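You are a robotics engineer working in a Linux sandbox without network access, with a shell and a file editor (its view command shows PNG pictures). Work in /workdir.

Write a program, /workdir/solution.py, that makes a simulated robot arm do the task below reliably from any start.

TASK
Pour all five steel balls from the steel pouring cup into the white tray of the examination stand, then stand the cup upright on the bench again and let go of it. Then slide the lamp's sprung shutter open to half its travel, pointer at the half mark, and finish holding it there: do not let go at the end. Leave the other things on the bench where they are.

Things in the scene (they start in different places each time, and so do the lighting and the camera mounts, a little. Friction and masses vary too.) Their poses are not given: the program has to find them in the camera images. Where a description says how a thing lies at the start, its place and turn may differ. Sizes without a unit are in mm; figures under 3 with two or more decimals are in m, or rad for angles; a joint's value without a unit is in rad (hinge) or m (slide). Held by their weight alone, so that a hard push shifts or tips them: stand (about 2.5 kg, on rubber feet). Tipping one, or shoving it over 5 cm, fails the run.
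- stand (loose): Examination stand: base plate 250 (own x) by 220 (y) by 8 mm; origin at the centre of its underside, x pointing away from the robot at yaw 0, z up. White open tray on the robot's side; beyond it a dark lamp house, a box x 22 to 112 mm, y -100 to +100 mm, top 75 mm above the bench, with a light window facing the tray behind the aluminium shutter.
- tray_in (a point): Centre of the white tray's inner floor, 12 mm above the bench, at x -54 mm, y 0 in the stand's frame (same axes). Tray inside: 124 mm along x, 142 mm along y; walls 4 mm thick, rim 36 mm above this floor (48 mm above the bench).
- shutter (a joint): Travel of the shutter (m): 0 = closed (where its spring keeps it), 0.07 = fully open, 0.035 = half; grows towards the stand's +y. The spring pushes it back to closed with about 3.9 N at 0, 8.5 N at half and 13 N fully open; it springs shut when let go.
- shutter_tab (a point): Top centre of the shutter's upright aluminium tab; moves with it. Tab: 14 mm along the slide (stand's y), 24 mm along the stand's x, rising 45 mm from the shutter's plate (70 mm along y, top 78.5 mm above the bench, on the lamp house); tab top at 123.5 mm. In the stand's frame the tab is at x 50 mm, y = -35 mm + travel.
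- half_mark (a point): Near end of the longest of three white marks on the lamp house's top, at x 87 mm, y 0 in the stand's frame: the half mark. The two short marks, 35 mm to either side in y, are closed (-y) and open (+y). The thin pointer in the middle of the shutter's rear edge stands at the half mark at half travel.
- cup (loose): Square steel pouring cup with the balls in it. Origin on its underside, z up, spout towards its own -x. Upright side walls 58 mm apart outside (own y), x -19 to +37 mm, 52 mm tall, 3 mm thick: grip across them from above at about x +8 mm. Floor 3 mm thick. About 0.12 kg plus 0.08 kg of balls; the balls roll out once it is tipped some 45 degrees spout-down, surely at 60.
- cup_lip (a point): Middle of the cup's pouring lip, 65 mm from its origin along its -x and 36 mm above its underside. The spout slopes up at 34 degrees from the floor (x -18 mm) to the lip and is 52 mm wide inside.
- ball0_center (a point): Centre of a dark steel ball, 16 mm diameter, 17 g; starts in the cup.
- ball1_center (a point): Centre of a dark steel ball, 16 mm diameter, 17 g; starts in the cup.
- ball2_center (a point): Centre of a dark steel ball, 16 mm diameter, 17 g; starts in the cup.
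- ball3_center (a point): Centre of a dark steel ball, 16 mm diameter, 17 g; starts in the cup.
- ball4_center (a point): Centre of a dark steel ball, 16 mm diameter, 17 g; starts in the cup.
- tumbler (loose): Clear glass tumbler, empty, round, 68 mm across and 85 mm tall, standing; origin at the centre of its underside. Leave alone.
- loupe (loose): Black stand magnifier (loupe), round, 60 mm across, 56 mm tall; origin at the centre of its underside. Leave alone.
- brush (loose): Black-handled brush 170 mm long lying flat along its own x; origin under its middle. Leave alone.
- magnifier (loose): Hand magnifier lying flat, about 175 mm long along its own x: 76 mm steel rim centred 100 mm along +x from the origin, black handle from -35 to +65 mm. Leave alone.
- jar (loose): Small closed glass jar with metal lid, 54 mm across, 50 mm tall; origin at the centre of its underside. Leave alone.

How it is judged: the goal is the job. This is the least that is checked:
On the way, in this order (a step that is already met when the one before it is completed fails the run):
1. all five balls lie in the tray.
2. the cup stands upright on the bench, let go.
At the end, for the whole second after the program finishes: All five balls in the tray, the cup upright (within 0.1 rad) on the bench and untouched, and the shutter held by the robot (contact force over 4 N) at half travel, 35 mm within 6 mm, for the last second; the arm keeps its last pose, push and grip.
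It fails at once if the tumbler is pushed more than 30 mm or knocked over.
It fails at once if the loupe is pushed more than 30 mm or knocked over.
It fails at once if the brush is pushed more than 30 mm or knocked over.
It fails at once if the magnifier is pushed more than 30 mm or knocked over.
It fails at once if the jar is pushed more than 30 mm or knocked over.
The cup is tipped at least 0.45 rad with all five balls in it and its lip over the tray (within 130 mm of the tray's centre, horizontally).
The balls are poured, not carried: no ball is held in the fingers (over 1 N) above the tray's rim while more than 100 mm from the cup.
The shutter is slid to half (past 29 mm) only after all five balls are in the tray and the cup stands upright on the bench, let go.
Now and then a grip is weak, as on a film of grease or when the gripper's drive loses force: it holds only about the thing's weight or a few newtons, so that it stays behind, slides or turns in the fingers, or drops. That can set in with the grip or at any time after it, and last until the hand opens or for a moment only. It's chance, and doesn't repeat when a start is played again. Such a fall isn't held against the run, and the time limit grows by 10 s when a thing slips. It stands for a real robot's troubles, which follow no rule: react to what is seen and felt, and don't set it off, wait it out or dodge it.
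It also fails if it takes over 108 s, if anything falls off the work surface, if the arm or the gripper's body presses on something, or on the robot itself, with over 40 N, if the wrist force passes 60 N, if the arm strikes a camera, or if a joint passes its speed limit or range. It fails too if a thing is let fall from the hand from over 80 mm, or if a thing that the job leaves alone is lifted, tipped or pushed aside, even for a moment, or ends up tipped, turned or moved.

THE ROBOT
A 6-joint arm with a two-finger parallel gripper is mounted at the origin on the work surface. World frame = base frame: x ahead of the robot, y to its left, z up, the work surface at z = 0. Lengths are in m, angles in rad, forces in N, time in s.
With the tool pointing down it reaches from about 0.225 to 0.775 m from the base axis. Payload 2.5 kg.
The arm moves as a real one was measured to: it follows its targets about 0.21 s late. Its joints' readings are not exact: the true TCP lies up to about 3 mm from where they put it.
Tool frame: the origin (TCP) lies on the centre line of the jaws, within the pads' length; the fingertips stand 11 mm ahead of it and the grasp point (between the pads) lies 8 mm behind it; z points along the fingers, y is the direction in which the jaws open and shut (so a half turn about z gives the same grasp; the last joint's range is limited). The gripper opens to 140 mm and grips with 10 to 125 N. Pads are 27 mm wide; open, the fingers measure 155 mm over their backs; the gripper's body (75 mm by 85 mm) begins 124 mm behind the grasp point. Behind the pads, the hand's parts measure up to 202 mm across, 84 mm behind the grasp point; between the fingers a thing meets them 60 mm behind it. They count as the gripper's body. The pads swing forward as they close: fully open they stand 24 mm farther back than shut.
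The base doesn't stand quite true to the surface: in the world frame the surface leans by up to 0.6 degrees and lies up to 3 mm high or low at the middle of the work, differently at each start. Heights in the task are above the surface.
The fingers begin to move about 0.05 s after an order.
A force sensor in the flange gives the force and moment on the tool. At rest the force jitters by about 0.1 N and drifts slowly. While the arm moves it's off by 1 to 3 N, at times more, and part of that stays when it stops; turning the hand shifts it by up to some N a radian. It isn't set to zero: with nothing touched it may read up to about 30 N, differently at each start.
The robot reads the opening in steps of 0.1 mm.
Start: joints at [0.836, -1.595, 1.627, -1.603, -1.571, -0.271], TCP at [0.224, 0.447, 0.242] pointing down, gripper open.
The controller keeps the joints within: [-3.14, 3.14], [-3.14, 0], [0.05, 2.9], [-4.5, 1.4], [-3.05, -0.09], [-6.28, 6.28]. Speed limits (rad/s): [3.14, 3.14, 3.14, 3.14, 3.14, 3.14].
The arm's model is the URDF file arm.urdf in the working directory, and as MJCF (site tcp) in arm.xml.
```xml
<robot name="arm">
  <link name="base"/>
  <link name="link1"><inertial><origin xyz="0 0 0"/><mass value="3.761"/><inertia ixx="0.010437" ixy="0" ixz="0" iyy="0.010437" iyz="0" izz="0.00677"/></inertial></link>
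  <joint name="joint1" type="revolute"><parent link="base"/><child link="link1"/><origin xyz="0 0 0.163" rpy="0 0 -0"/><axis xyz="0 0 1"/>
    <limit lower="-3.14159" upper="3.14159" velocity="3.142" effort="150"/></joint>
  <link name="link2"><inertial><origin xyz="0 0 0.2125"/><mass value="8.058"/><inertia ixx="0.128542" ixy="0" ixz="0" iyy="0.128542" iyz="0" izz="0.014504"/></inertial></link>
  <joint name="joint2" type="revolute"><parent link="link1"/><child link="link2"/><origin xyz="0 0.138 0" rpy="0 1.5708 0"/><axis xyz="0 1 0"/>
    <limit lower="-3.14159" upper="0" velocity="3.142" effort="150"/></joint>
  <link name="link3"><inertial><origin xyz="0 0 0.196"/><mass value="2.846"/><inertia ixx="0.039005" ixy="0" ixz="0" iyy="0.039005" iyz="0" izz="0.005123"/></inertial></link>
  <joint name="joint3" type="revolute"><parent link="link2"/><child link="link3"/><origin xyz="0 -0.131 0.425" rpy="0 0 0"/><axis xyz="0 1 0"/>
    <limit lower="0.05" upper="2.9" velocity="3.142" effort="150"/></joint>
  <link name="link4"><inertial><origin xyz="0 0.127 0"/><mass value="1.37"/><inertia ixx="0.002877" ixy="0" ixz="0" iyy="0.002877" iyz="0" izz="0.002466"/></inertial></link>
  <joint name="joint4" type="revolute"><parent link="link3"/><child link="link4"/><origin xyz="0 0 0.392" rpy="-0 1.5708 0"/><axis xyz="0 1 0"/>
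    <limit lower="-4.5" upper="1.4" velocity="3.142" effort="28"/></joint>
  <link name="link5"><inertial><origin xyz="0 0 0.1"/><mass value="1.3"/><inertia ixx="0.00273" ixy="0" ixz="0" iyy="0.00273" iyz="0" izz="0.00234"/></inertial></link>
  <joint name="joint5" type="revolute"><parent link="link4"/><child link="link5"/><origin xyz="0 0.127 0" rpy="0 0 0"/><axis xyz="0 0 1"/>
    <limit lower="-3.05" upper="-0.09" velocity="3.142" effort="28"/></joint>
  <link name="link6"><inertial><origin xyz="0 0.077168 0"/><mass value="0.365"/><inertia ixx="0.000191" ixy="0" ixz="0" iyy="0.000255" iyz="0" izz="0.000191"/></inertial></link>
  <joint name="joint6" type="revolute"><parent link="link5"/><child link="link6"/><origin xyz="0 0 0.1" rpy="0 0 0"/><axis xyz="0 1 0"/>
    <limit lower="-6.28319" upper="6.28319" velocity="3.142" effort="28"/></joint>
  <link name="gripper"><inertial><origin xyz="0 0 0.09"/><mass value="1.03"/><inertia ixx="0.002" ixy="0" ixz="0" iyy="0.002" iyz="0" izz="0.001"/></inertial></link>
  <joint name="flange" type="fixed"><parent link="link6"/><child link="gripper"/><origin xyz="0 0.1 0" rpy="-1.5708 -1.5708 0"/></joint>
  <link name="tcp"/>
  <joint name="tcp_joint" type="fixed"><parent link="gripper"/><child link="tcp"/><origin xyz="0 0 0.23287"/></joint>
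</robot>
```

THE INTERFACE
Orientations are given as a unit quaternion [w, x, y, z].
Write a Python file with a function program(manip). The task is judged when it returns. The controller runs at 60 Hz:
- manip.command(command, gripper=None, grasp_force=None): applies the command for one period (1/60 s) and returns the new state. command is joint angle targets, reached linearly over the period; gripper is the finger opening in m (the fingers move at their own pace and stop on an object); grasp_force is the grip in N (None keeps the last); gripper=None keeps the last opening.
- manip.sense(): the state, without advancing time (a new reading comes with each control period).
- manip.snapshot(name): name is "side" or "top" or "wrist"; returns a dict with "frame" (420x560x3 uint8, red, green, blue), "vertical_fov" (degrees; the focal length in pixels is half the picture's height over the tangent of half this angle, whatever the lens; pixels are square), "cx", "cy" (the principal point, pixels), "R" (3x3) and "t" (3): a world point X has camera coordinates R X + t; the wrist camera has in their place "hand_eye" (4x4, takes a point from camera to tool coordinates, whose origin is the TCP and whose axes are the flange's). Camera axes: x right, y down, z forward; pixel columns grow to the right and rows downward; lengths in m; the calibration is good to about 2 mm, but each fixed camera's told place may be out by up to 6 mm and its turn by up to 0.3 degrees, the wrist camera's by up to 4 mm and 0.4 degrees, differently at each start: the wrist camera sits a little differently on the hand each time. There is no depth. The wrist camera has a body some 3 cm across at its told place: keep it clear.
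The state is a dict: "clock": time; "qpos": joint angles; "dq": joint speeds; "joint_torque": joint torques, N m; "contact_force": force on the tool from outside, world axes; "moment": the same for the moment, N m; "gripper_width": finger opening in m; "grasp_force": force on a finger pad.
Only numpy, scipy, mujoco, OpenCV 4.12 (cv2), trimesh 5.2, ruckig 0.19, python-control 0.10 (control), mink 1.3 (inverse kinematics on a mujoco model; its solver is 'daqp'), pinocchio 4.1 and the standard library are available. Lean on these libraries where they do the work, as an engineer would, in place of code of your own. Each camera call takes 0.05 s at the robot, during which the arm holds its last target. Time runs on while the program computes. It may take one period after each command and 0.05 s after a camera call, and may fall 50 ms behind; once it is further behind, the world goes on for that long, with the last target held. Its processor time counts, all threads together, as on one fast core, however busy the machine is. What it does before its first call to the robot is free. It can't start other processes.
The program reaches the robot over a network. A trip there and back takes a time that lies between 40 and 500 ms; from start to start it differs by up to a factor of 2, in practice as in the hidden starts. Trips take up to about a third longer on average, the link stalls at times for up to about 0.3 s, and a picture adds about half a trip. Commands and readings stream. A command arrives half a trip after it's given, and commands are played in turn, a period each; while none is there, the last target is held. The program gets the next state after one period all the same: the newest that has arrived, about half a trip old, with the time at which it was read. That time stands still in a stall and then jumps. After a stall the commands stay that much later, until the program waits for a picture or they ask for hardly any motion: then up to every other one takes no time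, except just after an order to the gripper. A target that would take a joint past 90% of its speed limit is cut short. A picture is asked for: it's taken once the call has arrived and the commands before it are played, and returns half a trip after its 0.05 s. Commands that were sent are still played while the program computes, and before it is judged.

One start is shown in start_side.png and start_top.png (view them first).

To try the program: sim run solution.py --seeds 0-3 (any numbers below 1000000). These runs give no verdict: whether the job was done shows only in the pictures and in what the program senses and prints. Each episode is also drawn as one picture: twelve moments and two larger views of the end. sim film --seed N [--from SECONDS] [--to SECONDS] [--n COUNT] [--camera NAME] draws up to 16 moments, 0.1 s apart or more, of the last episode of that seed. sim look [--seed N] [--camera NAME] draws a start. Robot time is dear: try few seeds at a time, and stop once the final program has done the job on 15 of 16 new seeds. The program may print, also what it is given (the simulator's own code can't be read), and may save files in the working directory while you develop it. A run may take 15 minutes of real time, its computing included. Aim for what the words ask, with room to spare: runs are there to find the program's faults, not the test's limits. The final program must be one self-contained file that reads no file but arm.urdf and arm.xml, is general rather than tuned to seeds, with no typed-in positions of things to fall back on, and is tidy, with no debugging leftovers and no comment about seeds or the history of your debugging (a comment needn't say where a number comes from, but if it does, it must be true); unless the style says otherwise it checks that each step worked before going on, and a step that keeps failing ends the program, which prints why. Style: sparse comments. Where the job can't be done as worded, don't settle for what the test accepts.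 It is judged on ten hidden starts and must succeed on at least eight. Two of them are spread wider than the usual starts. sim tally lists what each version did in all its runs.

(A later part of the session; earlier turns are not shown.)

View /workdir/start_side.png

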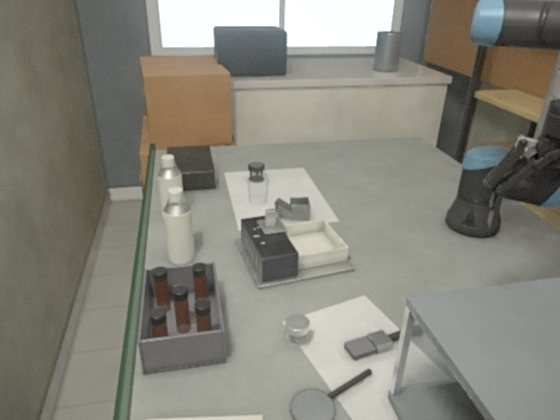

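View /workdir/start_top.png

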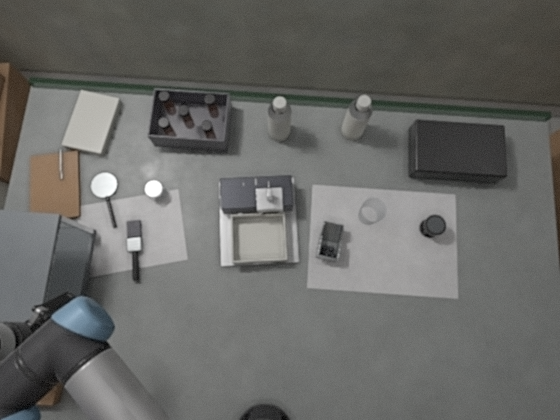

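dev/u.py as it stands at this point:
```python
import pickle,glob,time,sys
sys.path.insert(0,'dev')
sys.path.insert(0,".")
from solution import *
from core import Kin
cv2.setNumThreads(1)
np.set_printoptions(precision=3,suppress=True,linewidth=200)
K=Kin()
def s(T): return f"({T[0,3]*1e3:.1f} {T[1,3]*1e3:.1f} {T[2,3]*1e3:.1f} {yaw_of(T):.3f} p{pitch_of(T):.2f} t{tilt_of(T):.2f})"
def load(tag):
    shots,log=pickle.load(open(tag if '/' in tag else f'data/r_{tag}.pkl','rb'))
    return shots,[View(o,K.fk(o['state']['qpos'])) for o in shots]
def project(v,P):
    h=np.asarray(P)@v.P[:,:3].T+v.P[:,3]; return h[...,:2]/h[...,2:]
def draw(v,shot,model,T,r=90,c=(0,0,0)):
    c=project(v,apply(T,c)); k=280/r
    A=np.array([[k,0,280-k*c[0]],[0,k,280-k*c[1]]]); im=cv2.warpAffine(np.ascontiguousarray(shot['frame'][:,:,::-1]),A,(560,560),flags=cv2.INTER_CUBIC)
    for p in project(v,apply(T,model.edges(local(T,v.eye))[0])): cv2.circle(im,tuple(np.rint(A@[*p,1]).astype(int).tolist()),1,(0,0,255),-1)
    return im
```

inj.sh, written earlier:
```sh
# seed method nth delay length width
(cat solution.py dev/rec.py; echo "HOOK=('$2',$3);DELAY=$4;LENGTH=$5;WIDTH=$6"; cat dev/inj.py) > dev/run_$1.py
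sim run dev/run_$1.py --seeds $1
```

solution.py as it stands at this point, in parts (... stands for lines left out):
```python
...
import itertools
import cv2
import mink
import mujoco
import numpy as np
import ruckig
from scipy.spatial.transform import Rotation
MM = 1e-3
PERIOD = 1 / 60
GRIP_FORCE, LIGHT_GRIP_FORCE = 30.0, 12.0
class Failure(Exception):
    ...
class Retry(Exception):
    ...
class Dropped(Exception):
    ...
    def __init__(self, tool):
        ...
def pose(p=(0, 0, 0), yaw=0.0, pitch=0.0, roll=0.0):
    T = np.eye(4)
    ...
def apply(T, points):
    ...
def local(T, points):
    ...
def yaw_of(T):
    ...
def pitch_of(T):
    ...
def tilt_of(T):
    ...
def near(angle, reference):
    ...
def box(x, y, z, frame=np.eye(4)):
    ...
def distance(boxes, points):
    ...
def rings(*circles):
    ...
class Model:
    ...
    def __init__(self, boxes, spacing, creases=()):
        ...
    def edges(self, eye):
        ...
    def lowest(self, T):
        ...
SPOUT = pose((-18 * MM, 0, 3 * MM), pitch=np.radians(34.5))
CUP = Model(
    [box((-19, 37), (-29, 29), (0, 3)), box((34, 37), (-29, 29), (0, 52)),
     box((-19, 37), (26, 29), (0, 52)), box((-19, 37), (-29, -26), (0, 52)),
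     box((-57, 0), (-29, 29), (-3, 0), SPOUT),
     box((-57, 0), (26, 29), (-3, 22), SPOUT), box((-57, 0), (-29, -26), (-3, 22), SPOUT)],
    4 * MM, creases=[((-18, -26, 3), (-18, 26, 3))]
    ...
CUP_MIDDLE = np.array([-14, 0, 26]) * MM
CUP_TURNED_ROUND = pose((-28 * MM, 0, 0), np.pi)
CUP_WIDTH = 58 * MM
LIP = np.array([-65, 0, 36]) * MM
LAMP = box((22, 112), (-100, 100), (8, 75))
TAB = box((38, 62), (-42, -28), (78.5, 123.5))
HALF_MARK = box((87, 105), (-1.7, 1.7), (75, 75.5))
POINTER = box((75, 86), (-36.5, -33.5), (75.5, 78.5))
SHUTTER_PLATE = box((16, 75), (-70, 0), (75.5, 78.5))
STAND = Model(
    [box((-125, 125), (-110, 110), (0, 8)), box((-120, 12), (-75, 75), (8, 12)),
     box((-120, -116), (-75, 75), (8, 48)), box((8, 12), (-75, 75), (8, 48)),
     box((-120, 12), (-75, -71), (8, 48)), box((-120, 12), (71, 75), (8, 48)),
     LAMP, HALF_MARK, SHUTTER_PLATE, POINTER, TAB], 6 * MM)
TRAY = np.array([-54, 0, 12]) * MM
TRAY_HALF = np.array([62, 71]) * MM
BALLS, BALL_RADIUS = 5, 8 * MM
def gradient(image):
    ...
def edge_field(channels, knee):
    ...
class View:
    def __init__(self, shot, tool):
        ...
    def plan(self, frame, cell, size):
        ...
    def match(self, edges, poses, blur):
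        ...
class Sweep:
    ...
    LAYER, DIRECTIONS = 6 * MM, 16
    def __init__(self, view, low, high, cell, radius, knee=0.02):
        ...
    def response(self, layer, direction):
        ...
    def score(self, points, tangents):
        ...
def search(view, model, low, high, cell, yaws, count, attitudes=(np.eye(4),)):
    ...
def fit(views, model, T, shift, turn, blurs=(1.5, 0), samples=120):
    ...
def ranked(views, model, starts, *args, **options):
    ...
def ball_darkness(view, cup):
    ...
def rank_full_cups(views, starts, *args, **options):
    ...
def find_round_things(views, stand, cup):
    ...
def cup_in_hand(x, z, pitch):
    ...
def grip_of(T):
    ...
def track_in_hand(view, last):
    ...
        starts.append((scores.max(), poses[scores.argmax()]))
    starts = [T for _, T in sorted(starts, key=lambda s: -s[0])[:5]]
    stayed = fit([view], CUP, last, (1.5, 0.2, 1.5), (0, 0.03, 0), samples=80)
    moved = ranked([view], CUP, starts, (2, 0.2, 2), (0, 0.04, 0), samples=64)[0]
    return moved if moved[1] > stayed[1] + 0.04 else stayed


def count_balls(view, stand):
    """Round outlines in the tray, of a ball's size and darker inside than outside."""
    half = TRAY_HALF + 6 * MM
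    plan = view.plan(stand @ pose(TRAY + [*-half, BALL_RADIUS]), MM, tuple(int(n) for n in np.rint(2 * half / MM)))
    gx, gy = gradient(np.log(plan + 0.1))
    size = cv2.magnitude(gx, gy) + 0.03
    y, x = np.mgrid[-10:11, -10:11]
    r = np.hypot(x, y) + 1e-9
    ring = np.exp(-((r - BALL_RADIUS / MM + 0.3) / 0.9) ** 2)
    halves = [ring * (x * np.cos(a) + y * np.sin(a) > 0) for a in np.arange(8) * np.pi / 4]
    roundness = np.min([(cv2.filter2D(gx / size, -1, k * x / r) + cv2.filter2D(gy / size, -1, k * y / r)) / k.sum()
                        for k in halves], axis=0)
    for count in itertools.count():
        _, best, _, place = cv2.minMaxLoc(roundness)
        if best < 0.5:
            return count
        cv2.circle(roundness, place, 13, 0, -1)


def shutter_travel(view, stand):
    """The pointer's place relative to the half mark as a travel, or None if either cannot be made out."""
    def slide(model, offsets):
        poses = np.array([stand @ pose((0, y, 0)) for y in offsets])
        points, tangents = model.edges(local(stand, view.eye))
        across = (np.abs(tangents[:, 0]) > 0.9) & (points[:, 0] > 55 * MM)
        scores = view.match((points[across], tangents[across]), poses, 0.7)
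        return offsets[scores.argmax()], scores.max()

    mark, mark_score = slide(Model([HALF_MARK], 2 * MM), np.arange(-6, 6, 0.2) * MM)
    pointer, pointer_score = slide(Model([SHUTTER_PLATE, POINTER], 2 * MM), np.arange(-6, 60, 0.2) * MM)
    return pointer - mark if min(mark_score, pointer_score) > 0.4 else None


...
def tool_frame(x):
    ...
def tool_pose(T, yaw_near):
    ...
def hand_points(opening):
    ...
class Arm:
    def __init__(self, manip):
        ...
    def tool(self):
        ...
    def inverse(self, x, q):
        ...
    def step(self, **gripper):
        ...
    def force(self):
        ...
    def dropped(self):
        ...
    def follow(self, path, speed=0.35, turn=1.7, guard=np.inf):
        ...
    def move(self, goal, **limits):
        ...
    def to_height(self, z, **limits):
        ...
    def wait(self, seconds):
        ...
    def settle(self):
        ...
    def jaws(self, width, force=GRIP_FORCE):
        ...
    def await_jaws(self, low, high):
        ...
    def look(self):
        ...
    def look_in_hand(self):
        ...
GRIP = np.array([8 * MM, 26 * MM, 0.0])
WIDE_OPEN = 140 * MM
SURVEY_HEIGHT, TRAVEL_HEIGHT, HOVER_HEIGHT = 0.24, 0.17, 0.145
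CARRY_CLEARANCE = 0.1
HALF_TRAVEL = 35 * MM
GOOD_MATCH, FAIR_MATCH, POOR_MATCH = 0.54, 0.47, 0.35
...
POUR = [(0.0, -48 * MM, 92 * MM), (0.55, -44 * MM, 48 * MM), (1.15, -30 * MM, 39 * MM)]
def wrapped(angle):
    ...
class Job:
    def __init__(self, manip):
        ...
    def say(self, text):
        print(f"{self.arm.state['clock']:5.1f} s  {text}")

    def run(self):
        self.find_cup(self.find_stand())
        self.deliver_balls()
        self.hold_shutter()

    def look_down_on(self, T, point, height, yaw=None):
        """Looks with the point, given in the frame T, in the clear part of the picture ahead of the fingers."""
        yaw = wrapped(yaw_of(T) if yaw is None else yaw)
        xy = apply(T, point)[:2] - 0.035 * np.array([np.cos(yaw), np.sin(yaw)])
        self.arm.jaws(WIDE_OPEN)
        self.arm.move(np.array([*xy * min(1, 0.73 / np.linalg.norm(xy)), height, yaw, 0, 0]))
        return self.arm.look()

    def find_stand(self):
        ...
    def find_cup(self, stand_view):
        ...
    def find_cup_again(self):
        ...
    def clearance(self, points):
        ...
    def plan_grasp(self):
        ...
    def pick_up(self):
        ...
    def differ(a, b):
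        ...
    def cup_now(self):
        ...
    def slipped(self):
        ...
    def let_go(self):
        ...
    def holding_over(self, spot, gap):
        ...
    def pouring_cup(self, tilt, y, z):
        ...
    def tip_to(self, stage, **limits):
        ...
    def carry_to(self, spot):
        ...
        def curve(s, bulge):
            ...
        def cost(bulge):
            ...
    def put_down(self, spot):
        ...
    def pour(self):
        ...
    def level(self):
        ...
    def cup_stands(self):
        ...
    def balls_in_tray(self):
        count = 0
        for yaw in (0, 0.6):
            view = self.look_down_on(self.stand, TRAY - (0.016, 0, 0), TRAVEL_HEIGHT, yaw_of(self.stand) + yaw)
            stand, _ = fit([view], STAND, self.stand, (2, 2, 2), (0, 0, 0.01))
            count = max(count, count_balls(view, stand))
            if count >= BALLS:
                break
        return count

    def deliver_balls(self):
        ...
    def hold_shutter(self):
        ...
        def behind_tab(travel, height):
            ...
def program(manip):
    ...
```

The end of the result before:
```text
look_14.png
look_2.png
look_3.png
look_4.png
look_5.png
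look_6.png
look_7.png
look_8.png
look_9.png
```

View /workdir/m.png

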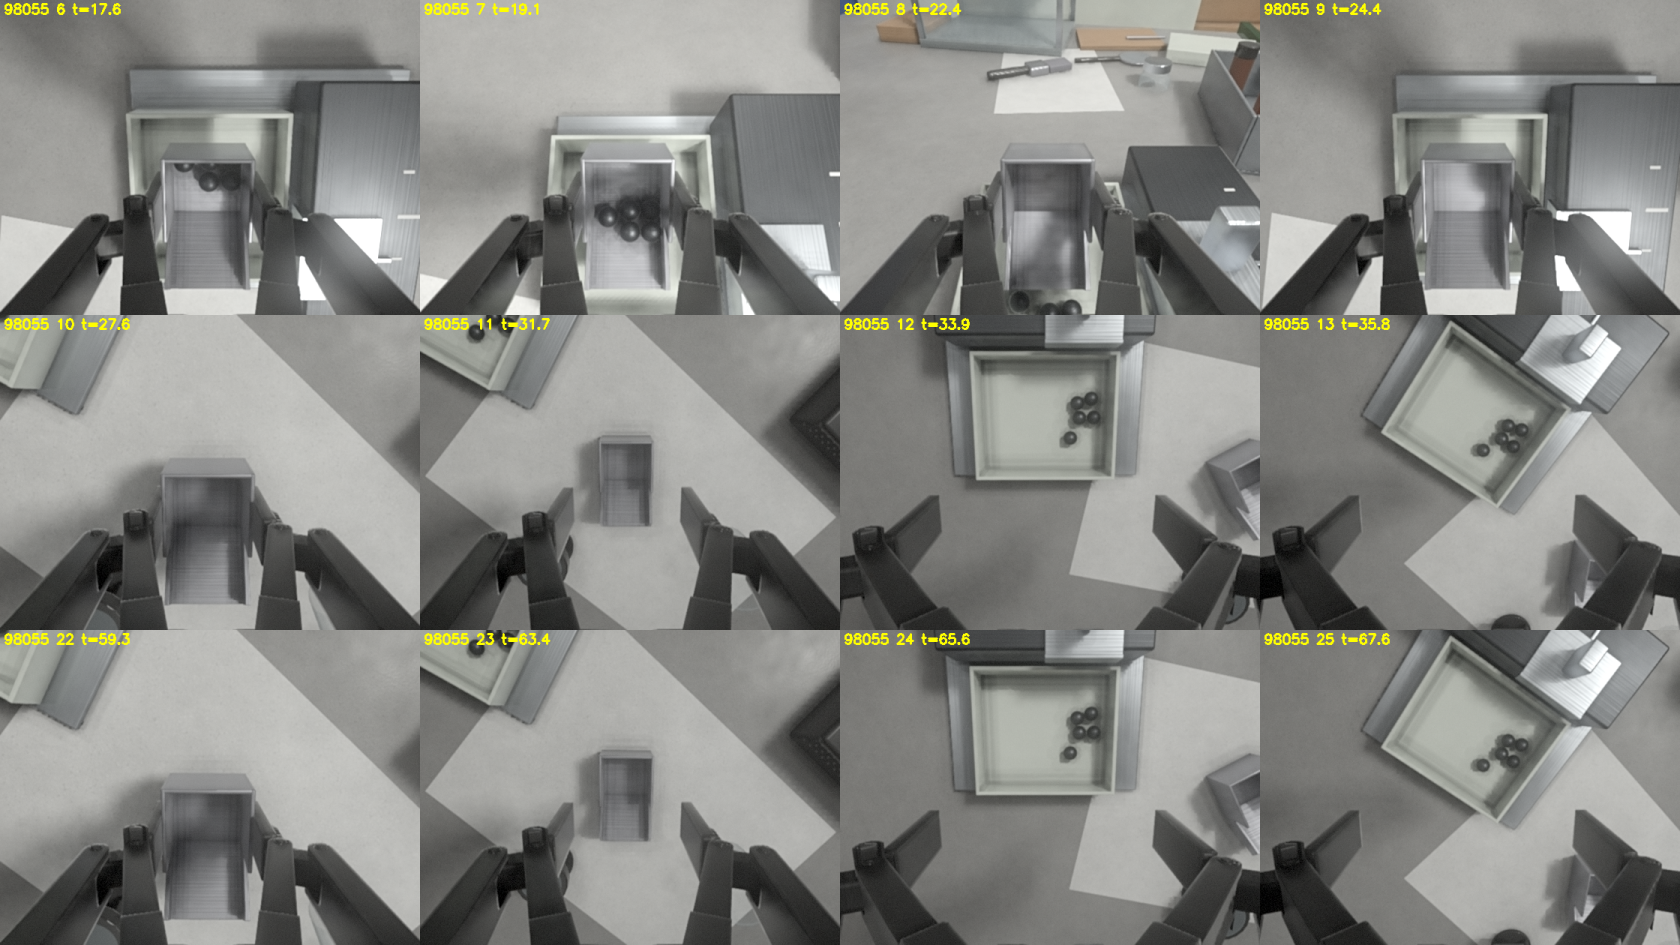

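```bash
cd /workdir; cat > dev/t.py <<'E'
import sys; sys.path.insert(0,'dev')
from u import *
P=[]
for f in sorted(glob.glob('data/r_*.pkl')+glob.glob('data/old/r_*.pkl')):
    shots,V=load(f)
    r=ranked(V[:1],STAND,search(V[0],STAND,(.25,-.5),(.85,.5),.004,np.arange(-.9,.91,.05),3),(4,4,0),(0,0,.03),(1,0),64)
    stand,sc=fit([V[1]],STAND,r[0][0],(6,6,4),(0,0,.02),(3,1.5,0))
    half=TRAY_HALF+6*MM
    for i,(o,v) in enumerate(zip(shots,V)):
        if i==1 or (i>10 and o['state']['gripper_width']>.13 and abs(v.eye[2]-.383)<.012 and np.linalg.norm(local(stand,v.eye)[:2]-TRAY[:2])<.05):
            st,_=fit([v],STAND,stand,(2,2,2),(0,0,.01))
            P.append((f[-9:-4],i,v.plan(st@pose(TRAY+[*-half,BALL_RADIUS]),MM,(136,154))))
pickle.dump(P,open('data/plans.pkl','wb'))
ims=[p/p.max()*255 for t,i,p in P if i>1]
while len(ims)%8: ims.append(ims[0]*0)
cv2.imwrite('m.png',cv2.resize(np.vstack([np.hstack(ims[i:i+8]) for i in range(0,len(ims),8)]),None,fx=1.8,fy=1.8))
E
OMP_NUM_THREADS=1 python dev/t.py; cat > dev/b.py <<'E'
import sys; sys.path.insert(0,'dev')
from u import *
P=pickle.load(open('data/plans.pkl','rb'))
def sc(plan,knee,rad,wid,mix,dark):
    gx,gy=gradient(np.log(plan+.1)); size=cv2.magnitude(gx,gy)+knee
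    y,x=np.mgrid[-10:11,-10:11]; r=np.hypot(x,y)+1e-9
    ring=np.exp(-((r-rad)/wid)**2)
    H=np.array([(cv2.filter2D(gx/size,-1,k*x/r)+cv2.filter2D(gy/size,-1,k*y/r))/k.sum() for k in [ring*(x*np.cos(a)+y*np.sin(a)>0) for a in np.arange(8)*np.pi/4]])
    R=mix*H.min(0)+(1-mix)*H.mean(0)
    k=((r>3)&(r<6.5)).astype(np.float32); D=cv2.filter2D(plan,-1,k/k.sum())/np.percentile(plan,80)
    R=R+dark*(.4-D)
    R[:11]=R[-11:]=0; R[:,:11]=R[:,-11:]=0
    o=[]
    for _ in range(6):
        _,b,_,p=cv2.minMaxLoc(R); o.append(b); cv2.circle(R,p,13,0,-1)
    return o
for a in [(.03,7.7,.9,1,0),(.03,7.7,.9,0,0),(.03,7.7,.9,.5,0),(.015,7.7,.9,.5,0),(.015,7.7,.6,.5,0),(.015,7.3,.7,.5,0),(.015,7.3,.7,1,0),(.015,7.3,.7,0,0),(.008,7.3,.7,.5,0),(.015,7.3,.7,.5,.5),(.015,7.3,.7,.5,1),(.015,7.,.7,.5,.5),(.015,7.7,.7,.5,.5),(.03,7.5,.7,.5,.5)]:
    F=np.array([sc(p,*a) for t,i,p in P if i>1]); E=np.array([sc(p,*a) for t,i,p in P if i==1])
    print(a,'fifth',np.sort(F[:,4])[:5],'sixth',np.sort(F[:,5])[-4:],'empty',np.sort(E[:,0])[-3:])
E
python dev/b.py
```

View /workdir/m.png

```text
(0.03, 7.7, 0.9, 1, 0) fifth [0.433 0.437 0.449 0.45  0.478] sixth [0.426 0.428 0.433 0.44 ] empty [0.46  0.478 0.506]
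(0.03, 7.7, 0.9, 0, 0) fifth [0.571 0.574 0.619 0.623 0.65 ] sixth [0.563 0.568 0.584 0.596] empty [0.579 0.583 0.608]
(0.03, 7.7, 0.9, 0.5, 0) fifth [0.494 0.498 0.517 0.535 0.549] sixth [0.482 0.494 0.514 0.528] empty [0.517 0.53  0.555]
(0.015, 7.7, 0.9, 0.5, 0) fifth [0.587 0.588 0.588 0.605 0.632] sixth [0.574 0.574 0.588 0.591] empty [0.62  0.628 0.651]
(0.015, 7.7, 0.6, 0.5, 0) fifth [0.59  0.591 0.616 0.617 0.639] sixth [0.581 0.594 0.609 0.638] empty [0.625 0.641 0.654]
(0.015, 7.3, 0.7, 0.5, 0) fifth [0.558 0.563 0.569 0.635 0.655] sixth [0.594 0.596 0.609 0.622] empty [0.619 0.64  0.644]
(0.015, 7.3, 0.7, 1, 0) fifth [0.483 0.494 0.509 0.545 0.575] sixth [0.545 0.56  0.561 0.566] empty [0.564 0.582 0.596]
(0.015, 7.3, 0.7, 0, 0) fifth [0.641 0.662 0.677 0.724 0.736] sixth [0.652 0.658 0.666 0.684] empty [0.678 0.699 0.699]
(0.008, 7.3, 0.7, 0.5, 0) fifth [0.598 0.616 0.622 0.672 0.694] sixth [0.655 0.659 0.672 0.685] empty [0.685 0.703 0.704]
(0.015, 7.3, 0.7, 0.5, 0.5) fifth [0.547 0.548 0.639 0.658 0.659] sixth [0.548 0.571 0.587 0.616] empty [0.583 0.62  0.649]
(0.015, 7.3, 0.7, 0.5, 1) fifth [0.534 0.546 0.644 0.664 0.69 ] sixth [0.537 0.581 0.586 0.609] empty [0.557 0.623 0.655]
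(0.015, 7.0, 0.7, 0.5, 0.5) fifth [0.521 0.523 0.622 0.63  0.652] sixth [0.565 0.571 0.577 0.6  ] empty [0.572 0.607 0.643]
(0.015, 7.7, 0.7, 0.5, 0.5) fifth [0.578 0.581 0.6   0.63  0.688] sixth [0.54  0.592 0.596 0.62 ] empty [0.581 0.625 0.649]
(0.03, 7.5, 0.7, 0.5, 0.5) fifth [0.47  0.481 0.562 0.575 0.626] sixth [0.474 0.481 0.5   0.528] empty [0.485 0.522 0.553]
[ WARN:0@12.157] global loadsave.cpp:1063 imwrite_ Unsupported depth image for selected encoder is fallbacked to CV_8U.
```

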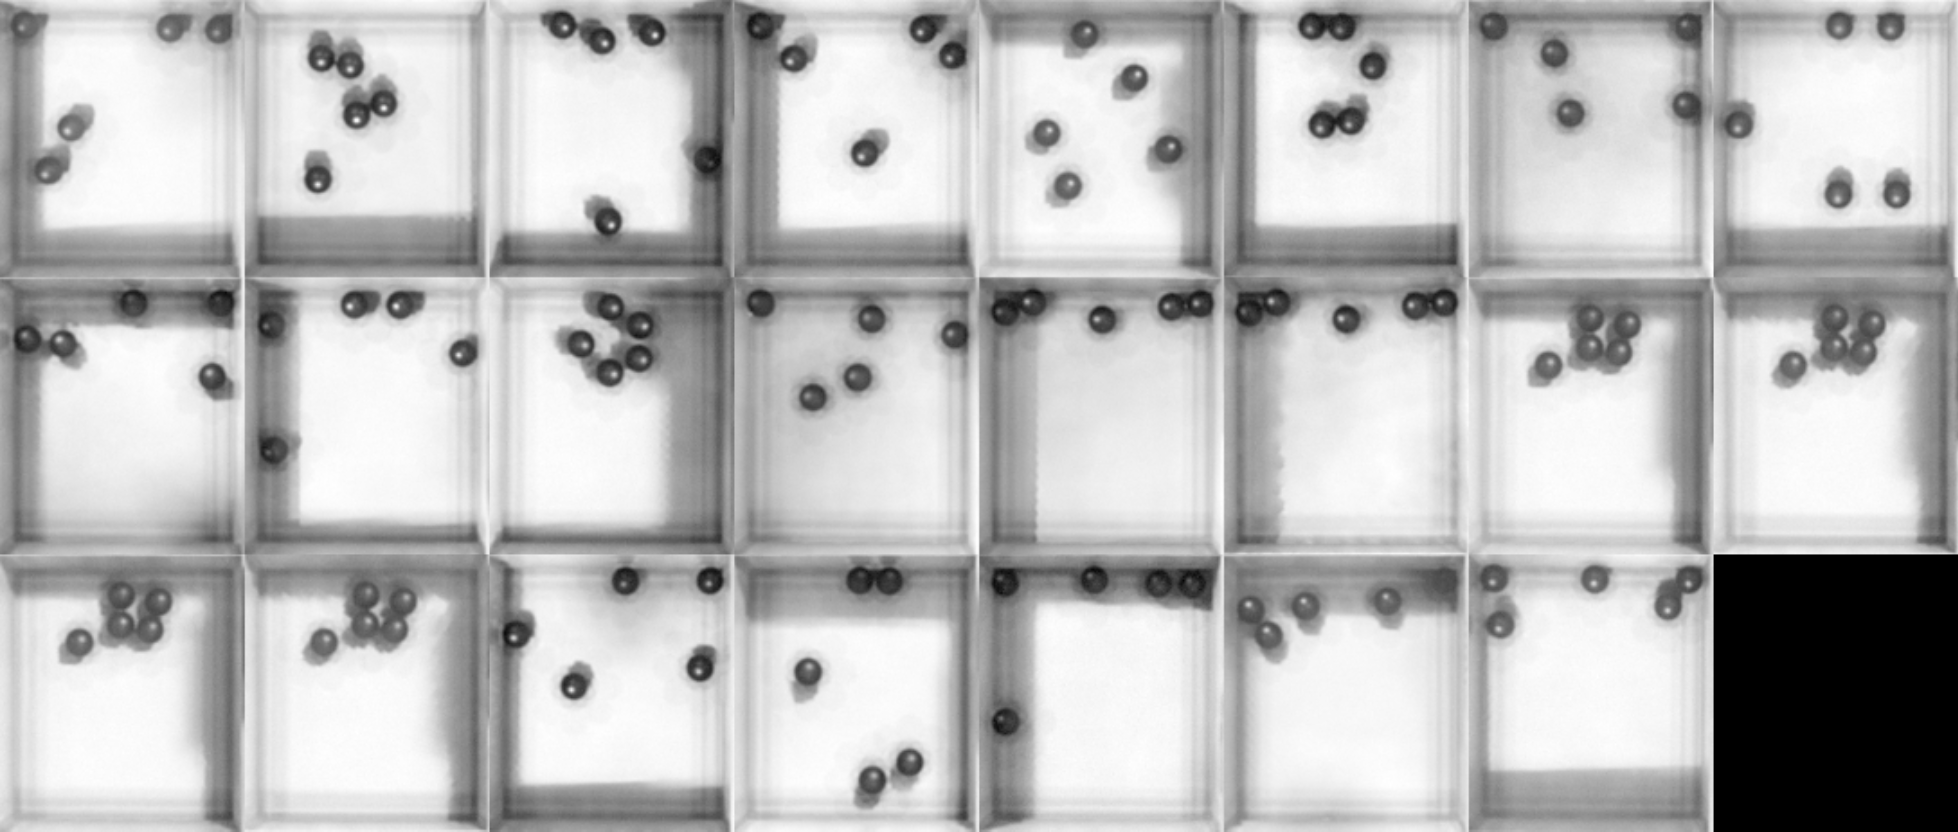

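```bash
cd /workdir; cat > dev/b.py <<'E'
import sys; sys.path.insert(0,'dev')
from u import *
P=pickle.load(open('data/plans.pkl','rb'))
def sc(plan,knee,inner,outer,dark,ri):
    gx,gy=gradient(np.log(plan+.1)); size=cv2.magnitude(gx,gy)+knee
    y,x=np.mgrid[-12:13,-12:13]; r=np.hypot(x,y)+1e-9
    def ring(c,w): k=np.exp(-((r-c)/w)**2); return k/k.sum()
    k=ring(7.6,.7)-inner*ring(ri,1.5)-outer*ring(10.5,.8)
    R=cv2.filter2D(gx/size,-1,k*x/r)+cv2.filter2D(gy/size,-1,k*y/r)
    R=R+dark*(.4-cv2.filter2D(plan,-1,ring(5,1.5))/np.percentile(plan,80))
    R[:11]=R[-11:]=0; R[:,:11]=R[:,-11:]=0
    o=[]
    for _ in range(6):
        _,b,_,p=cv2.minMaxLoc(R); o.append(b); cv2.circle(R,p,13,0,-1)
    return o
res=[]
for a in itertools.product((.008,.015,.03),(0,.5,1,1.5),(0,.4),(0,.5,1,2),(2.5,3.5)):
    F=np.array([sc(p,*a) for t,i,p in P if i>1]); E=np.array([sc(p,*a) for t,i,p in P if i==1])
    lo=np.sort(F[:,4]); hi=max(F[:,5].max(),E[:,0].max())
    res.append(((lo[0]-hi)/np.median(lo),a,lo[:4],np.median(lo),np.sort(F[:,5])[-3:],np.sort(E[:,0])[-2:]))
for r in sorted(res,key=lambda r:-r[0])[:12]: print(*r)
E
python dev/b.py
```

```text
0.07266895625598416 (0.015, 0.5, 0, 1, 3.5) [0.885 0.933 0.955 1.035] 1.2557575702667236 [0.757 0.767 0.794] [0.753 0.77 ]
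0.06817143768863843 (0.008, 0.5, 0, 1, 3.5) [0.962 0.998 1.028 1.102] 1.2948178052902222 [0.82  0.832 0.865] [0.834 0.874]
0.0641197596615782 (0.03, 0.5, 0, 1, 3.5) [0.766 0.825 0.828 0.924] 1.1666258573532104 [0.662 0.677 0.691] [0.638 0.645]
0.05405334070875884 (0.015, 0.5, 0, 0.5, 3.5) [0.846 0.933 0.951 1.029] 1.1788243055343628 [0.762 0.768 0.779] [0.769 0.782]
0.051478071583177805 (0.015, 0.5, 0, 2, 3.5) [0.932 0.961 0.964 1.006] 1.3563876152038574 [0.764 0.842 0.862] [0.74  0.774]
0.050323155035023596 (0.03, 0.5, 0, 2, 3.5) [0.825 0.836 0.845 0.878] 1.256759524345398 [0.674 0.754 0.762] [0.635 0.639]
0.047822902959518104 (0.03, 0.5, 0, 0.5, 3.5) [0.727 0.825 0.826 0.918] 1.0939031839370728 [0.664 0.671 0.674] [0.658 0.664]
0.04613190177372643 (0.008, 0.5, 0, 2, 3.5) [0.998 1.029 1.042 1.084] 1.4021282196044922 [0.821 0.888 0.933] [0.803 0.878]
0.04220654563482564 (0.03, 0, 0.4, 1, 2.5) [0.466 0.487 0.535 0.547] 0.7083732485771179 [0.377 0.406 0.436] [0.408 0.411]
0.04220654563482564 (0.03, 0, 0.4, 1, 3.5) [0.466 0.487 0.535 0.547] 0.7083732485771179 [0.377 0.406 0.436] [0.408 0.411]
0.04098087978687695 (0.008, 0.5, 0, 0.5, 3.5) [0.923 0.999 1.028 1.096] 1.2316327095031738 [0.831 0.833 0.844] [0.863 0.872]
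0.02367159629668693 (0.008, 0.5, 0, 1, 2.5) [0.985 0.99  1.019 1.106] 1.2986565828323364 [0.939 0.954 0.954] [0.914 0.935]
```

```bash
cd /workdir; python - <<'E'
s=open('solution.py').read()
def rep(a,b):
    global s
    assert s.count(a)==1,(s.count(a),a); s=s.replace(a,b)
a=s.index('def count_balls'); b=s.index('def shutter_travel')
s=s[:a]+'''def count_balls(view, stand):
    """Counts dark discs in the tray that brighten outwards across the rim and, unlike shadows, towards the middle."""
    margin, half = 11, TRAY_HALF + 6 * MM
    plan = view.plan(stand @ pose(TRAY + [*-half, BALL_RADIUS]), MM, tuple(int(n) for n in np.rint(2 * half / MM)))
    y, x = np.mgrid[-12:13, -12:13]
    r = np.hypot(x, y) + 1e-9

    def ring(radius, width):
        weights = np.exp(-((r - radius) / width) ** 2)
        return weights / weights.sum()

    gx, gy = gradient(np.log(plan + 0.1))
    size, outward = cv2.magnitude(gx, gy) + 0.015, ring(7.6, 0.7) - 0.5 * ring(3.5, 1.5)
    score = (cv2.filter2D(gx / size, -1, outward * x / r) + cv2.filter2D(gy / size, -1, outward * y / r)
             - cv2.filter2D(plan, -1, ring(5, 1.5)) / np.percentile(plan, 80))
    score = score[margin:-margin, margin:-margin].copy()
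    for count in itertools.count():
        _, best, _, place = cv2.minMaxLoc(score)
        if best < 0.39:
            return count
        cv2.circle(score, place, 13, 0, -1)


'''+s[b:]
rep('''        for yaw in (0, 0.6):
            view = self.look_down_on(self.stand, TRAY - (0.016, 0, 0), TRAVEL_HEIGHT, yaw_of(self.stand) + yaw)
''','''        for turn in (0, 0.8, 1.6):
            view = self.look_down_on(self.stand @ pose(TRAY, turn), (-0.016, 0, 0), HOVER_HEIGHT + 0.01)
''')
rep("def look_down_on(self, T, point, height, yaw=None):","def look_down_on(self, T, point, height):")
rep("wrapped(yaw_of(T) if yaw is None else yaw)","wrapped(yaw_of(T))")
open('solution.py','w').write(s)
E
bash dev/inj.sh 14 tip_to 3 30 5 0.0584 | grep -v drawn; bash dev/inj.sh 19 carry_to 1 100 5 0.0584| grep -v drawn; bash dev/inj.sh 20 tip_to 2 10 10000 0.05797| grep -v drawn
```

```text
seed 14: ran (45.46 s, 1.35 s of it while the program computed)
  peaks (forces smoothed over 0.04 s; joint_speed as a share of its limit): {'wrist_N': 8.94, 'joint_speed': 0.4}
  printed:
      4.0 s  stand at [ 0.628 -0.006 -0.001], yaw 0.20, match 0.80
      6.7 s  cup at [ 0.553 -0.264  0.001], yaw 0.74, match 0.64
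    INJECT 19.6667
     22.4 s  the cup moved in the fingers: (x, z, pitch) by [ 0.016  0.021 -0.   ]
     34.5 s  cup back on the bench, 6 balls in the tray
     41.9 s  shutter at 32.0 mm, pushed with 8.7 N
     44.0 s  shutter at 35.0 mm, pushed with 9.5 N
    done: balls in the tray, cup on the bench, shutter held at half
    tag 98055
1 run
seed 19: ran (67.88 s, 2.23 s of it while the program computed)
  peaks (forces smoothed over 0.04 s; joint_speed as a share of its limit): {'wrist_N': 11.01, 'joint_speed': 0.66}
  printed:
      4.0 s  stand at [ 0.467  0.049 -0.003], yaw -0.25, match 0.83
      8.5 s  cup at [ 0.352 -0.333 -0.01 ], yaw 0.63, match 0.67
    INJECT 20.0333
     23.1 s  the cup moved in the fingers: (x, z, pitch) by [ 0.002  0.025 -0.096]
     27.5 s  the cup slipped before the pour
     29.6 s  cup now at [0.423 0.079 0.008], tilt 0.08, match 0.72
     58.6 s  cup back on the bench, 5 balls in the tray
     66.4 s  shutter at 35.4 mm, pushed with 9.3 N
    done: balls in the tray, cup on the bench, shutter held at half
    tag 03c40
1 run
seed 20: ran (79.2 s, 2.5 s of it while the program computed)
  peaks (forces smoothed over 0.04 s; joint_speed as a share of its limit): {'wrist_N': 8.81, 'joint_speed': 0.36}
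  printed:
      3.9 s  stand at [ 0.519  0.19  -0.001], yaw 0.01, match 0.79
     11.6 s  cup at [ 0.533 -0.269 -0.003], yaw -0.35, match 0.70
    INJECT 25.825
     27.3 s  the cup moved in the fingers: (x, z, pitch) by [-0.012  0.039  0.521]
     28.6 s  the cup moved in the fingers: (x, z, pitch) by [ 0.007  0.002 -0.341]
     30.1 s  the cup moved in the fingers: (x, z, pitch) by [-0.01  -0.004 -0.044]
     31.1 s  the cup moved in the fingers: (x, z, pitch) by [-0.013  0.001 -0.063]
     34.4 s  the cup slipped before the pour
     36.3 s  cup now at [0.463 0.216 0.013], tilt 0.04, match 0.71
     67.5 s  cup back on the bench, 5 balls in the tray
     75.5 s  shutter at 32.8 mm, pushed with 8.6 N
     77.7 s  shutter at 34.8 mm, pushed with 9.0 N
    done: balls in the tray, cup on the bench, shutter held at half
    tag 06bd2
1 run
```

```bash
cd /workdir; cat > dev/t.py <<'E'
import sys; sys.path.insert(0,'dev')
from u import *
ims=[]
for tag,idx in (('98055',(8,9,10)),('03c40',(6,7)),('06bd2',(8,9,10,11))):
    shots,V=load(tag); ref=None
    for i,o in enumerate(shots[:idx[-1]+1]):
        if o['name']=='wrist' and .055<o['state']['gripper_width']<.06:
            v=View(o,np.eye(4))
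            if ref is None: ref,_=fit([v],CUP,cup_in_hand(*GRIP),(2,3,2),(0,.03,.01),(2,1.5,0))
            ref,x=track_in_hand(v,ref)
            if i in idx:
                print(tag,i,grip_of(ref),x); c=np.linalg.inv(ref)[:3,3]; ims.append(draw(v,o,CUP,ref,150,c))
shots,V=load('06bd2'); ims+=[cv2.resize(shots[i]['frame'][:,:,::-1],(560,560)) for i in (0,2,3)]
cv2.imwrite('m.png',cv2.resize(np.vstack([np.hstack(ims[i:i+4]) for i in (0,4,8)]),None,fx=.8,fy=.8,interpolation=cv2.INTER_AREA))
V=load('06bd2')[1]
r=ranked(V[:1],STAND,search(V[0],STAND,(.25,-.5),(.85,.5),.004,np.arange(-.9,.91,.05),3),(4,4,0),(0,0,.03),(1,0),64); stand=r[0][0]
yaws=np.radians(np.arange(0,360,7.5))
st=[T for T in search(V[0],CUP,(.15,-.72),(.78,.72),.003,yaws,40) if distance(STAND.boxes[:1],local(stand,T[:3,3]))>.015]
for T,x in rank_full_cups(V[:1],st,(3,3,0),(0,0,.07),(0,),48)[:8]: print(s(T),x,ball_darkness(V[0],T))
E
python dev/t.py
```

View /workdir/m.png

```text
98055 8 [ 0.024  0.048 -0.001] 0.631631076335907
98055 9 [0.023 0.047 0.005] 0.6619663834571838
98055 10 [0.023 0.048 0.008] 0.5719797611236572
03c40 6 [ 0.01   0.051 -0.097] 0.5858005285263062
03c40 7 [ 0.011  0.052 -0.049] 0.5918135046958923
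06bd2 8 [-0.004  0.065  0.519] 0.6784991025924683
06bd2 9 [0.004 0.067 0.181] 0.5571848750114441
06bd2 10 [-0.006  0.063  0.14 ] 0.5286352634429932
06bd2 11 [-0.019  0.064  0.075] 0.5159306526184082
(254.7 563.3 0.0 2.290 p-0.00 t0.00) 0.40311115980148315 0.6572406
(536.4 -282.3 -0.0 -0.387 p-0.00 t0.00) 0.5181041955947876 0.22202778
(536.5 -277.4 0.0 -0.346 p-0.00 t0.00) 0.5142017006874084 0.19549686
(285.0 540.3 0.0 -0.822 p-0.00 t0.00) 0.37795400619506836 0.58134097
(152.5 443.3 0.0 2.140 p-0.00 t0.00) 0.4152432382106781 0.40111607
(539.3 -281.8 0.0 -0.477 p-0.00 t0.00) 0.44220051169395447 0.2228986
(484.0 417.3 0.0 0.376 p-0.00 t0.00) 0.42597997188568115 0.19143045
(484.1 417.3 0.0 0.376 p-0.00 t0.00) 0.42587441205978394 0.19073898
```

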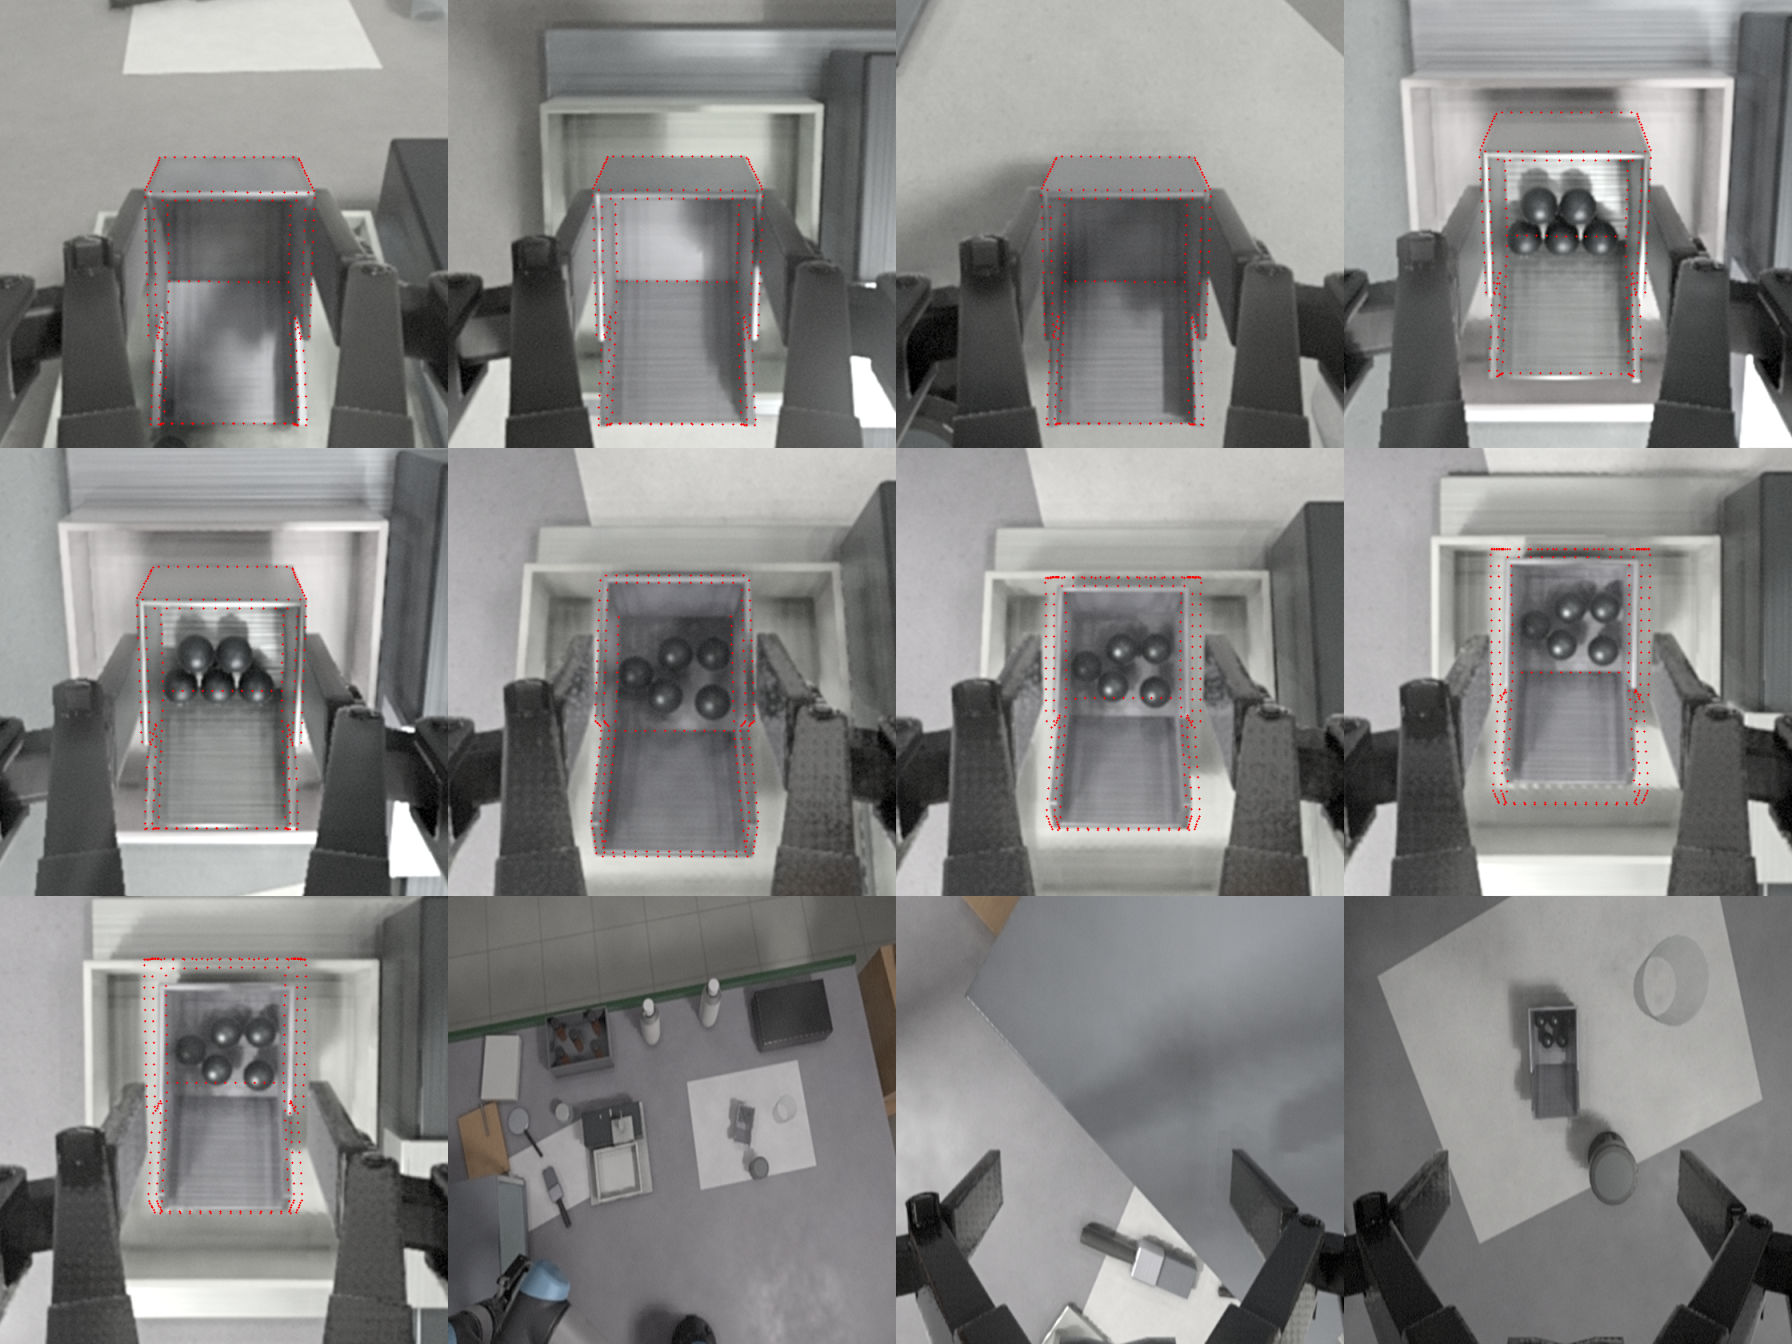

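```bash
cd /workdir; cat > dev/t.py <<'E'
import sys; sys.path.insert(0,'dev')
from u import *
from multiprocessing import Pool
import solution as S
def dark2(view,cup):
    balls=view.plan(cup@pose(np.array([6,-18,16])*MM),3*MM,(8,13)).mean()
    around=view.plan(cup@pose(np.array([-85,-50,0])*MM),4*MM,(36,26))
    return 1-min(balls/np.percentile(around,70),1)
def one(f):
    shots,V=load(f); isr='r_' in f
    r=ranked(V[:1],STAND,search(V[0],STAND,(.25,-.5),(.85,.5),.004,np.arange(-.9,.91,.05),3),(4,4,0),(0,0,.03),(1,0),64); stand=r[0][0]
    yaws=np.radians(np.arange(0,360,7.5))
    st=[T for T in search(V[0],CUP,(.15,-.72),(.78,.72),.003,yaws,40) if distance(STAND.boxes[:1],local(stand,T[:3,3]))>.015]
    r=ranked(V[:1],CUP,st+[T@CUP_TURNED_ROUND for T in st],(3,3,0),(0,0,.07),(0,),48)
    o=f[-9:-4]
    for d,w in ((ball_darkness,.3),(dark2,.3),(dark2,.15),(dark2,0)):
        q=sorted([(x+w*d(V[0],T),T) for T,x in r],key=lambda a:-a[0]); T=q[0][1]
        x2,T2=[a for a in q if np.linalg.norm(a[1][:2,3]-T[:2,3])>.06][0]
        o+=f" | {T[:2,3].round(2)} {q[0][0]-x2:.2f} {T2[:2,3].round(2)}"
    if isr:
        stand,sc=fit([V[1]],STAND,stand,(6,6,4),(0,0,.02),(3,1.5,0))
        for i,(sh,v) in enumerate(zip(shots,V)):
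            if i>10 and sh['state']['gripper_width']>.13 and abs(v.eye[2]-.368)<.005:
                st,_=fit([v],STAND,stand,(2,2,2),(0,0,.01)); L=[]; mm=cv2.minMaxLoc
                def spy(a): r=mm(a); L.append(round(r[1],2)); return r
                S.cv2.minMaxLoc=spy; count_balls(v,st); S.cv2.minMaxLoc=mm; o+=f"\n   balls {L}"
    return o
with Pool(4) as p:
    for r in p.map(one,sorted(glob.glob('data/r_*.pkl')+glob.glob('data/old/r_*.pkl'))): print(r)
E
OMP_NUM_THREADS=1 python dev/t.py
```

```text
23d0e | [ 0.51 -0.15] 0.43 [ 0.4  -0.15] | [ 0.51 -0.15] 0.42 [ 0.63 -0.26] | [ 0.51 -0.15] 0.35 [ 0.4  -0.16] | [ 0.51 -0.15] 0.25 [ 0.4  -0.15]
26de4 | [ 0.55 -0.33] 0.14 [ 0.52 -0.05] | [ 0.55 -0.33] 0.18 [ 0.52 -0.05] | [ 0.55 -0.33] 0.12 [ 0.52 -0.05] | [ 0.55 -0.33] 0.07 [ 0.52 -0.05]
3f0dd | [ 0.52 -0.48] 0.21 [ 0.38 -0.28] | [ 0.52 -0.48] 0.24 [ 0.38 -0.28] | [ 0.52 -0.48] 0.21 [ 0.38 -0.28] | [ 0.52 -0.48] 0.14 [ 0.64 -0.06]
9707e | [ 0.57 -0.34] 0.24 [0.52 0.45] | [ 0.57 -0.34] 0.25 [0.52 0.45] | [ 0.57 -0.34] 0.22 [0.52 0.45] | [ 0.57 -0.34] 0.19 [0.57 0.64]
00fe1 | [ 0.55 -0.15] 0.11 [ 0.42 -0.11] | [ 0.55 -0.15] 0.15 [ 0.54 -0.36] | [ 0.55 -0.15] 0.14 [ 0.56 -0.38] | [ 0.55 -0.15] 0.09 [ 0.42 -0.11]
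03c40 | [ 0.34 -0.34] 0.14 [ 0.41 -0.12] | [ 0.34 -0.34] 0.09 [ 0.61 -0.21] | [ 0.34 -0.34] 0.11 [ 0.61 -0.21] | [ 0.34 -0.34] 0.07 [ 0.41 -0.12]
   balls [0.94, 0.91, 0.9, 0.9, 0.76, 0.15]
06bd2 | [0.25 0.56] 0.02 [ 0.54 -0.28] | [ 0.54 -0.28] 0.07 [0.25 0.56] | [ 0.54 -0.28] 0.08 [ 0.4  -0.29] | [ 0.54 -0.28] 0.04 [ 0.41 -0.12]
   balls [0.81, 0.78, 0.77, 0.76, 0.68, 0.36]
12bf9 | [ 0.48 -0.38] 0.21 [ 0.62 -0.25] | [ 0.48 -0.38] 0.20 [ 0.62 -0.25] | [ 0.48 -0.38] 0.18 [ 0.62 -0.25] | [ 0.48 -0.38] 0.10 [ 0.4  -0.44]
4fb12 | [ 0.51 -0.31] 0.40 [0.27 0.58] | [ 0.51 -0.31] 0.44 [0.27 0.58] | [ 0.51 -0.31] 0.38 [ 0.4  -0.12] | [ 0.51 -0.31] 0.27 [ 0.4  -0.12]
59c81 | [ 0.47 -0.31] 0.25 [ 0.51 -0.43] | [ 0.47 -0.31] 0.23 [ 0.65 -0.11] | [ 0.47 -0.31] 0.17 [ 0.65 -0.11] | [ 0.47 -0.31] 0.12 [ 0.65 -0.11]
6d866 | [ 0.45 -0.51] 0.23 [0.23 0.47] | [ 0.45 -0.51] 0.19 [ 0.59 -0.24] | [ 0.45 -0.51] 0.17 [ 0.59 -0.24] | [ 0.45 -0.51] 0.09 [0.23 0.47]
793ba | [ 0.61 -0.28] 0.33 [0.26 0.58] | [ 0.61 -0.28] 0.38 [ 0.48 -0.06] | [ 0.61 -0.28] 0.31 [ 0.48 -0.06] | [ 0.61 -0.28] 0.24 [ 0.48 -0.06]
88a41 | [ 0.43 -0.34] 0.22 [0.77 0.  ] | [ 0.43 -0.34] 0.22 [0.77 0.  ] | [ 0.43 -0.34] 0.16 [0.77 0.  ] | [ 0.43 -0.34] 0.10 [0.77 0.  ]
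89a6f | [ 0.44 -0.28] 0.39 [0.48 0.44] | [ 0.44 -0.28] 0.34 [0.48 0.44] | [ 0.44 -0.28] 0.27 [0.48 0.44] | [ 0.44 -0.28] 0.21 [0.48 0.44]
928a2 | [ 0.5  -0.32] 0.15 [0.25 0.58] | [ 0.5  -0.32] 0.21 [0.25 0.58] | [ 0.5  -0.32] 0.23 [0.25 0.58] | [ 0.5  -0.32] 0.22 [ 0.41 -0.46]
98055 | [ 0.55 -0.26] 0.20 [ 0.71 -0.39] | [ 0.55 -0.26] 0.19 [ 0.71 -0.39] | [ 0.55 -0.26] 0.18 [ 0.71 -0.39] | [ 0.55 -0.26] 0.09 [ 0.42 -0.11]
   balls [0.77, 0.75, 0.74, 0.74, 0.65, 0.4, 0.14]
a1951 | [ 0.56 -0.14] 0.40 [ 0.49 -0.39] | [ 0.56 -0.14] 0.36 [ 0.49 -0.4 ] | [ 0.56 -0.14] 0.31 [ 0.49 -0.4 ] | [ 0.56 -0.14] 0.25 [ 0.41 -0.11]
a7109 | [ 0.35 -0.36] 0.03 [ 0.58 -0.21] | [ 0.58 -0.21] 0.03 [ 0.35 -0.36] | [ 0.58 -0.21] 0.04 [ 0.35 -0.36] | [ 0.58 -0.21] 0.05 [ 0.38 -0.35]
b19c7 | [ 0.5  -0.24] 0.24 [0.26 0.58] | [ 0.5  -0.24] 0.30 [0.47 0.45] | [ 0.5  -0.24] 0.23 [0.47 0.45] | [ 0.5  -0.24] 0.13 [ 0.41 -0.46]
b6ff8 | [ 0.54 -0.42] 0.28 [ 0.42 -0.24] | [ 0.54 -0.42] 0.24 [ 0.42 -0.24] | [ 0.54 -0.42] 0.19 [ 0.42 -0.24] | [ 0.54 -0.42] 0.14 [ 0.42 -0.24]
c6432 | [ 0.51 -0.29] 0.22 [ 0.53 -0.42] | [ 0.51 -0.29] 0.20 [ 0.53 -0.42] | [ 0.51 -0.29] 0.17 [ 0.53 -0.42] | [ 0.51 -0.29] 0.14 [ 0.53 -0.42]
```

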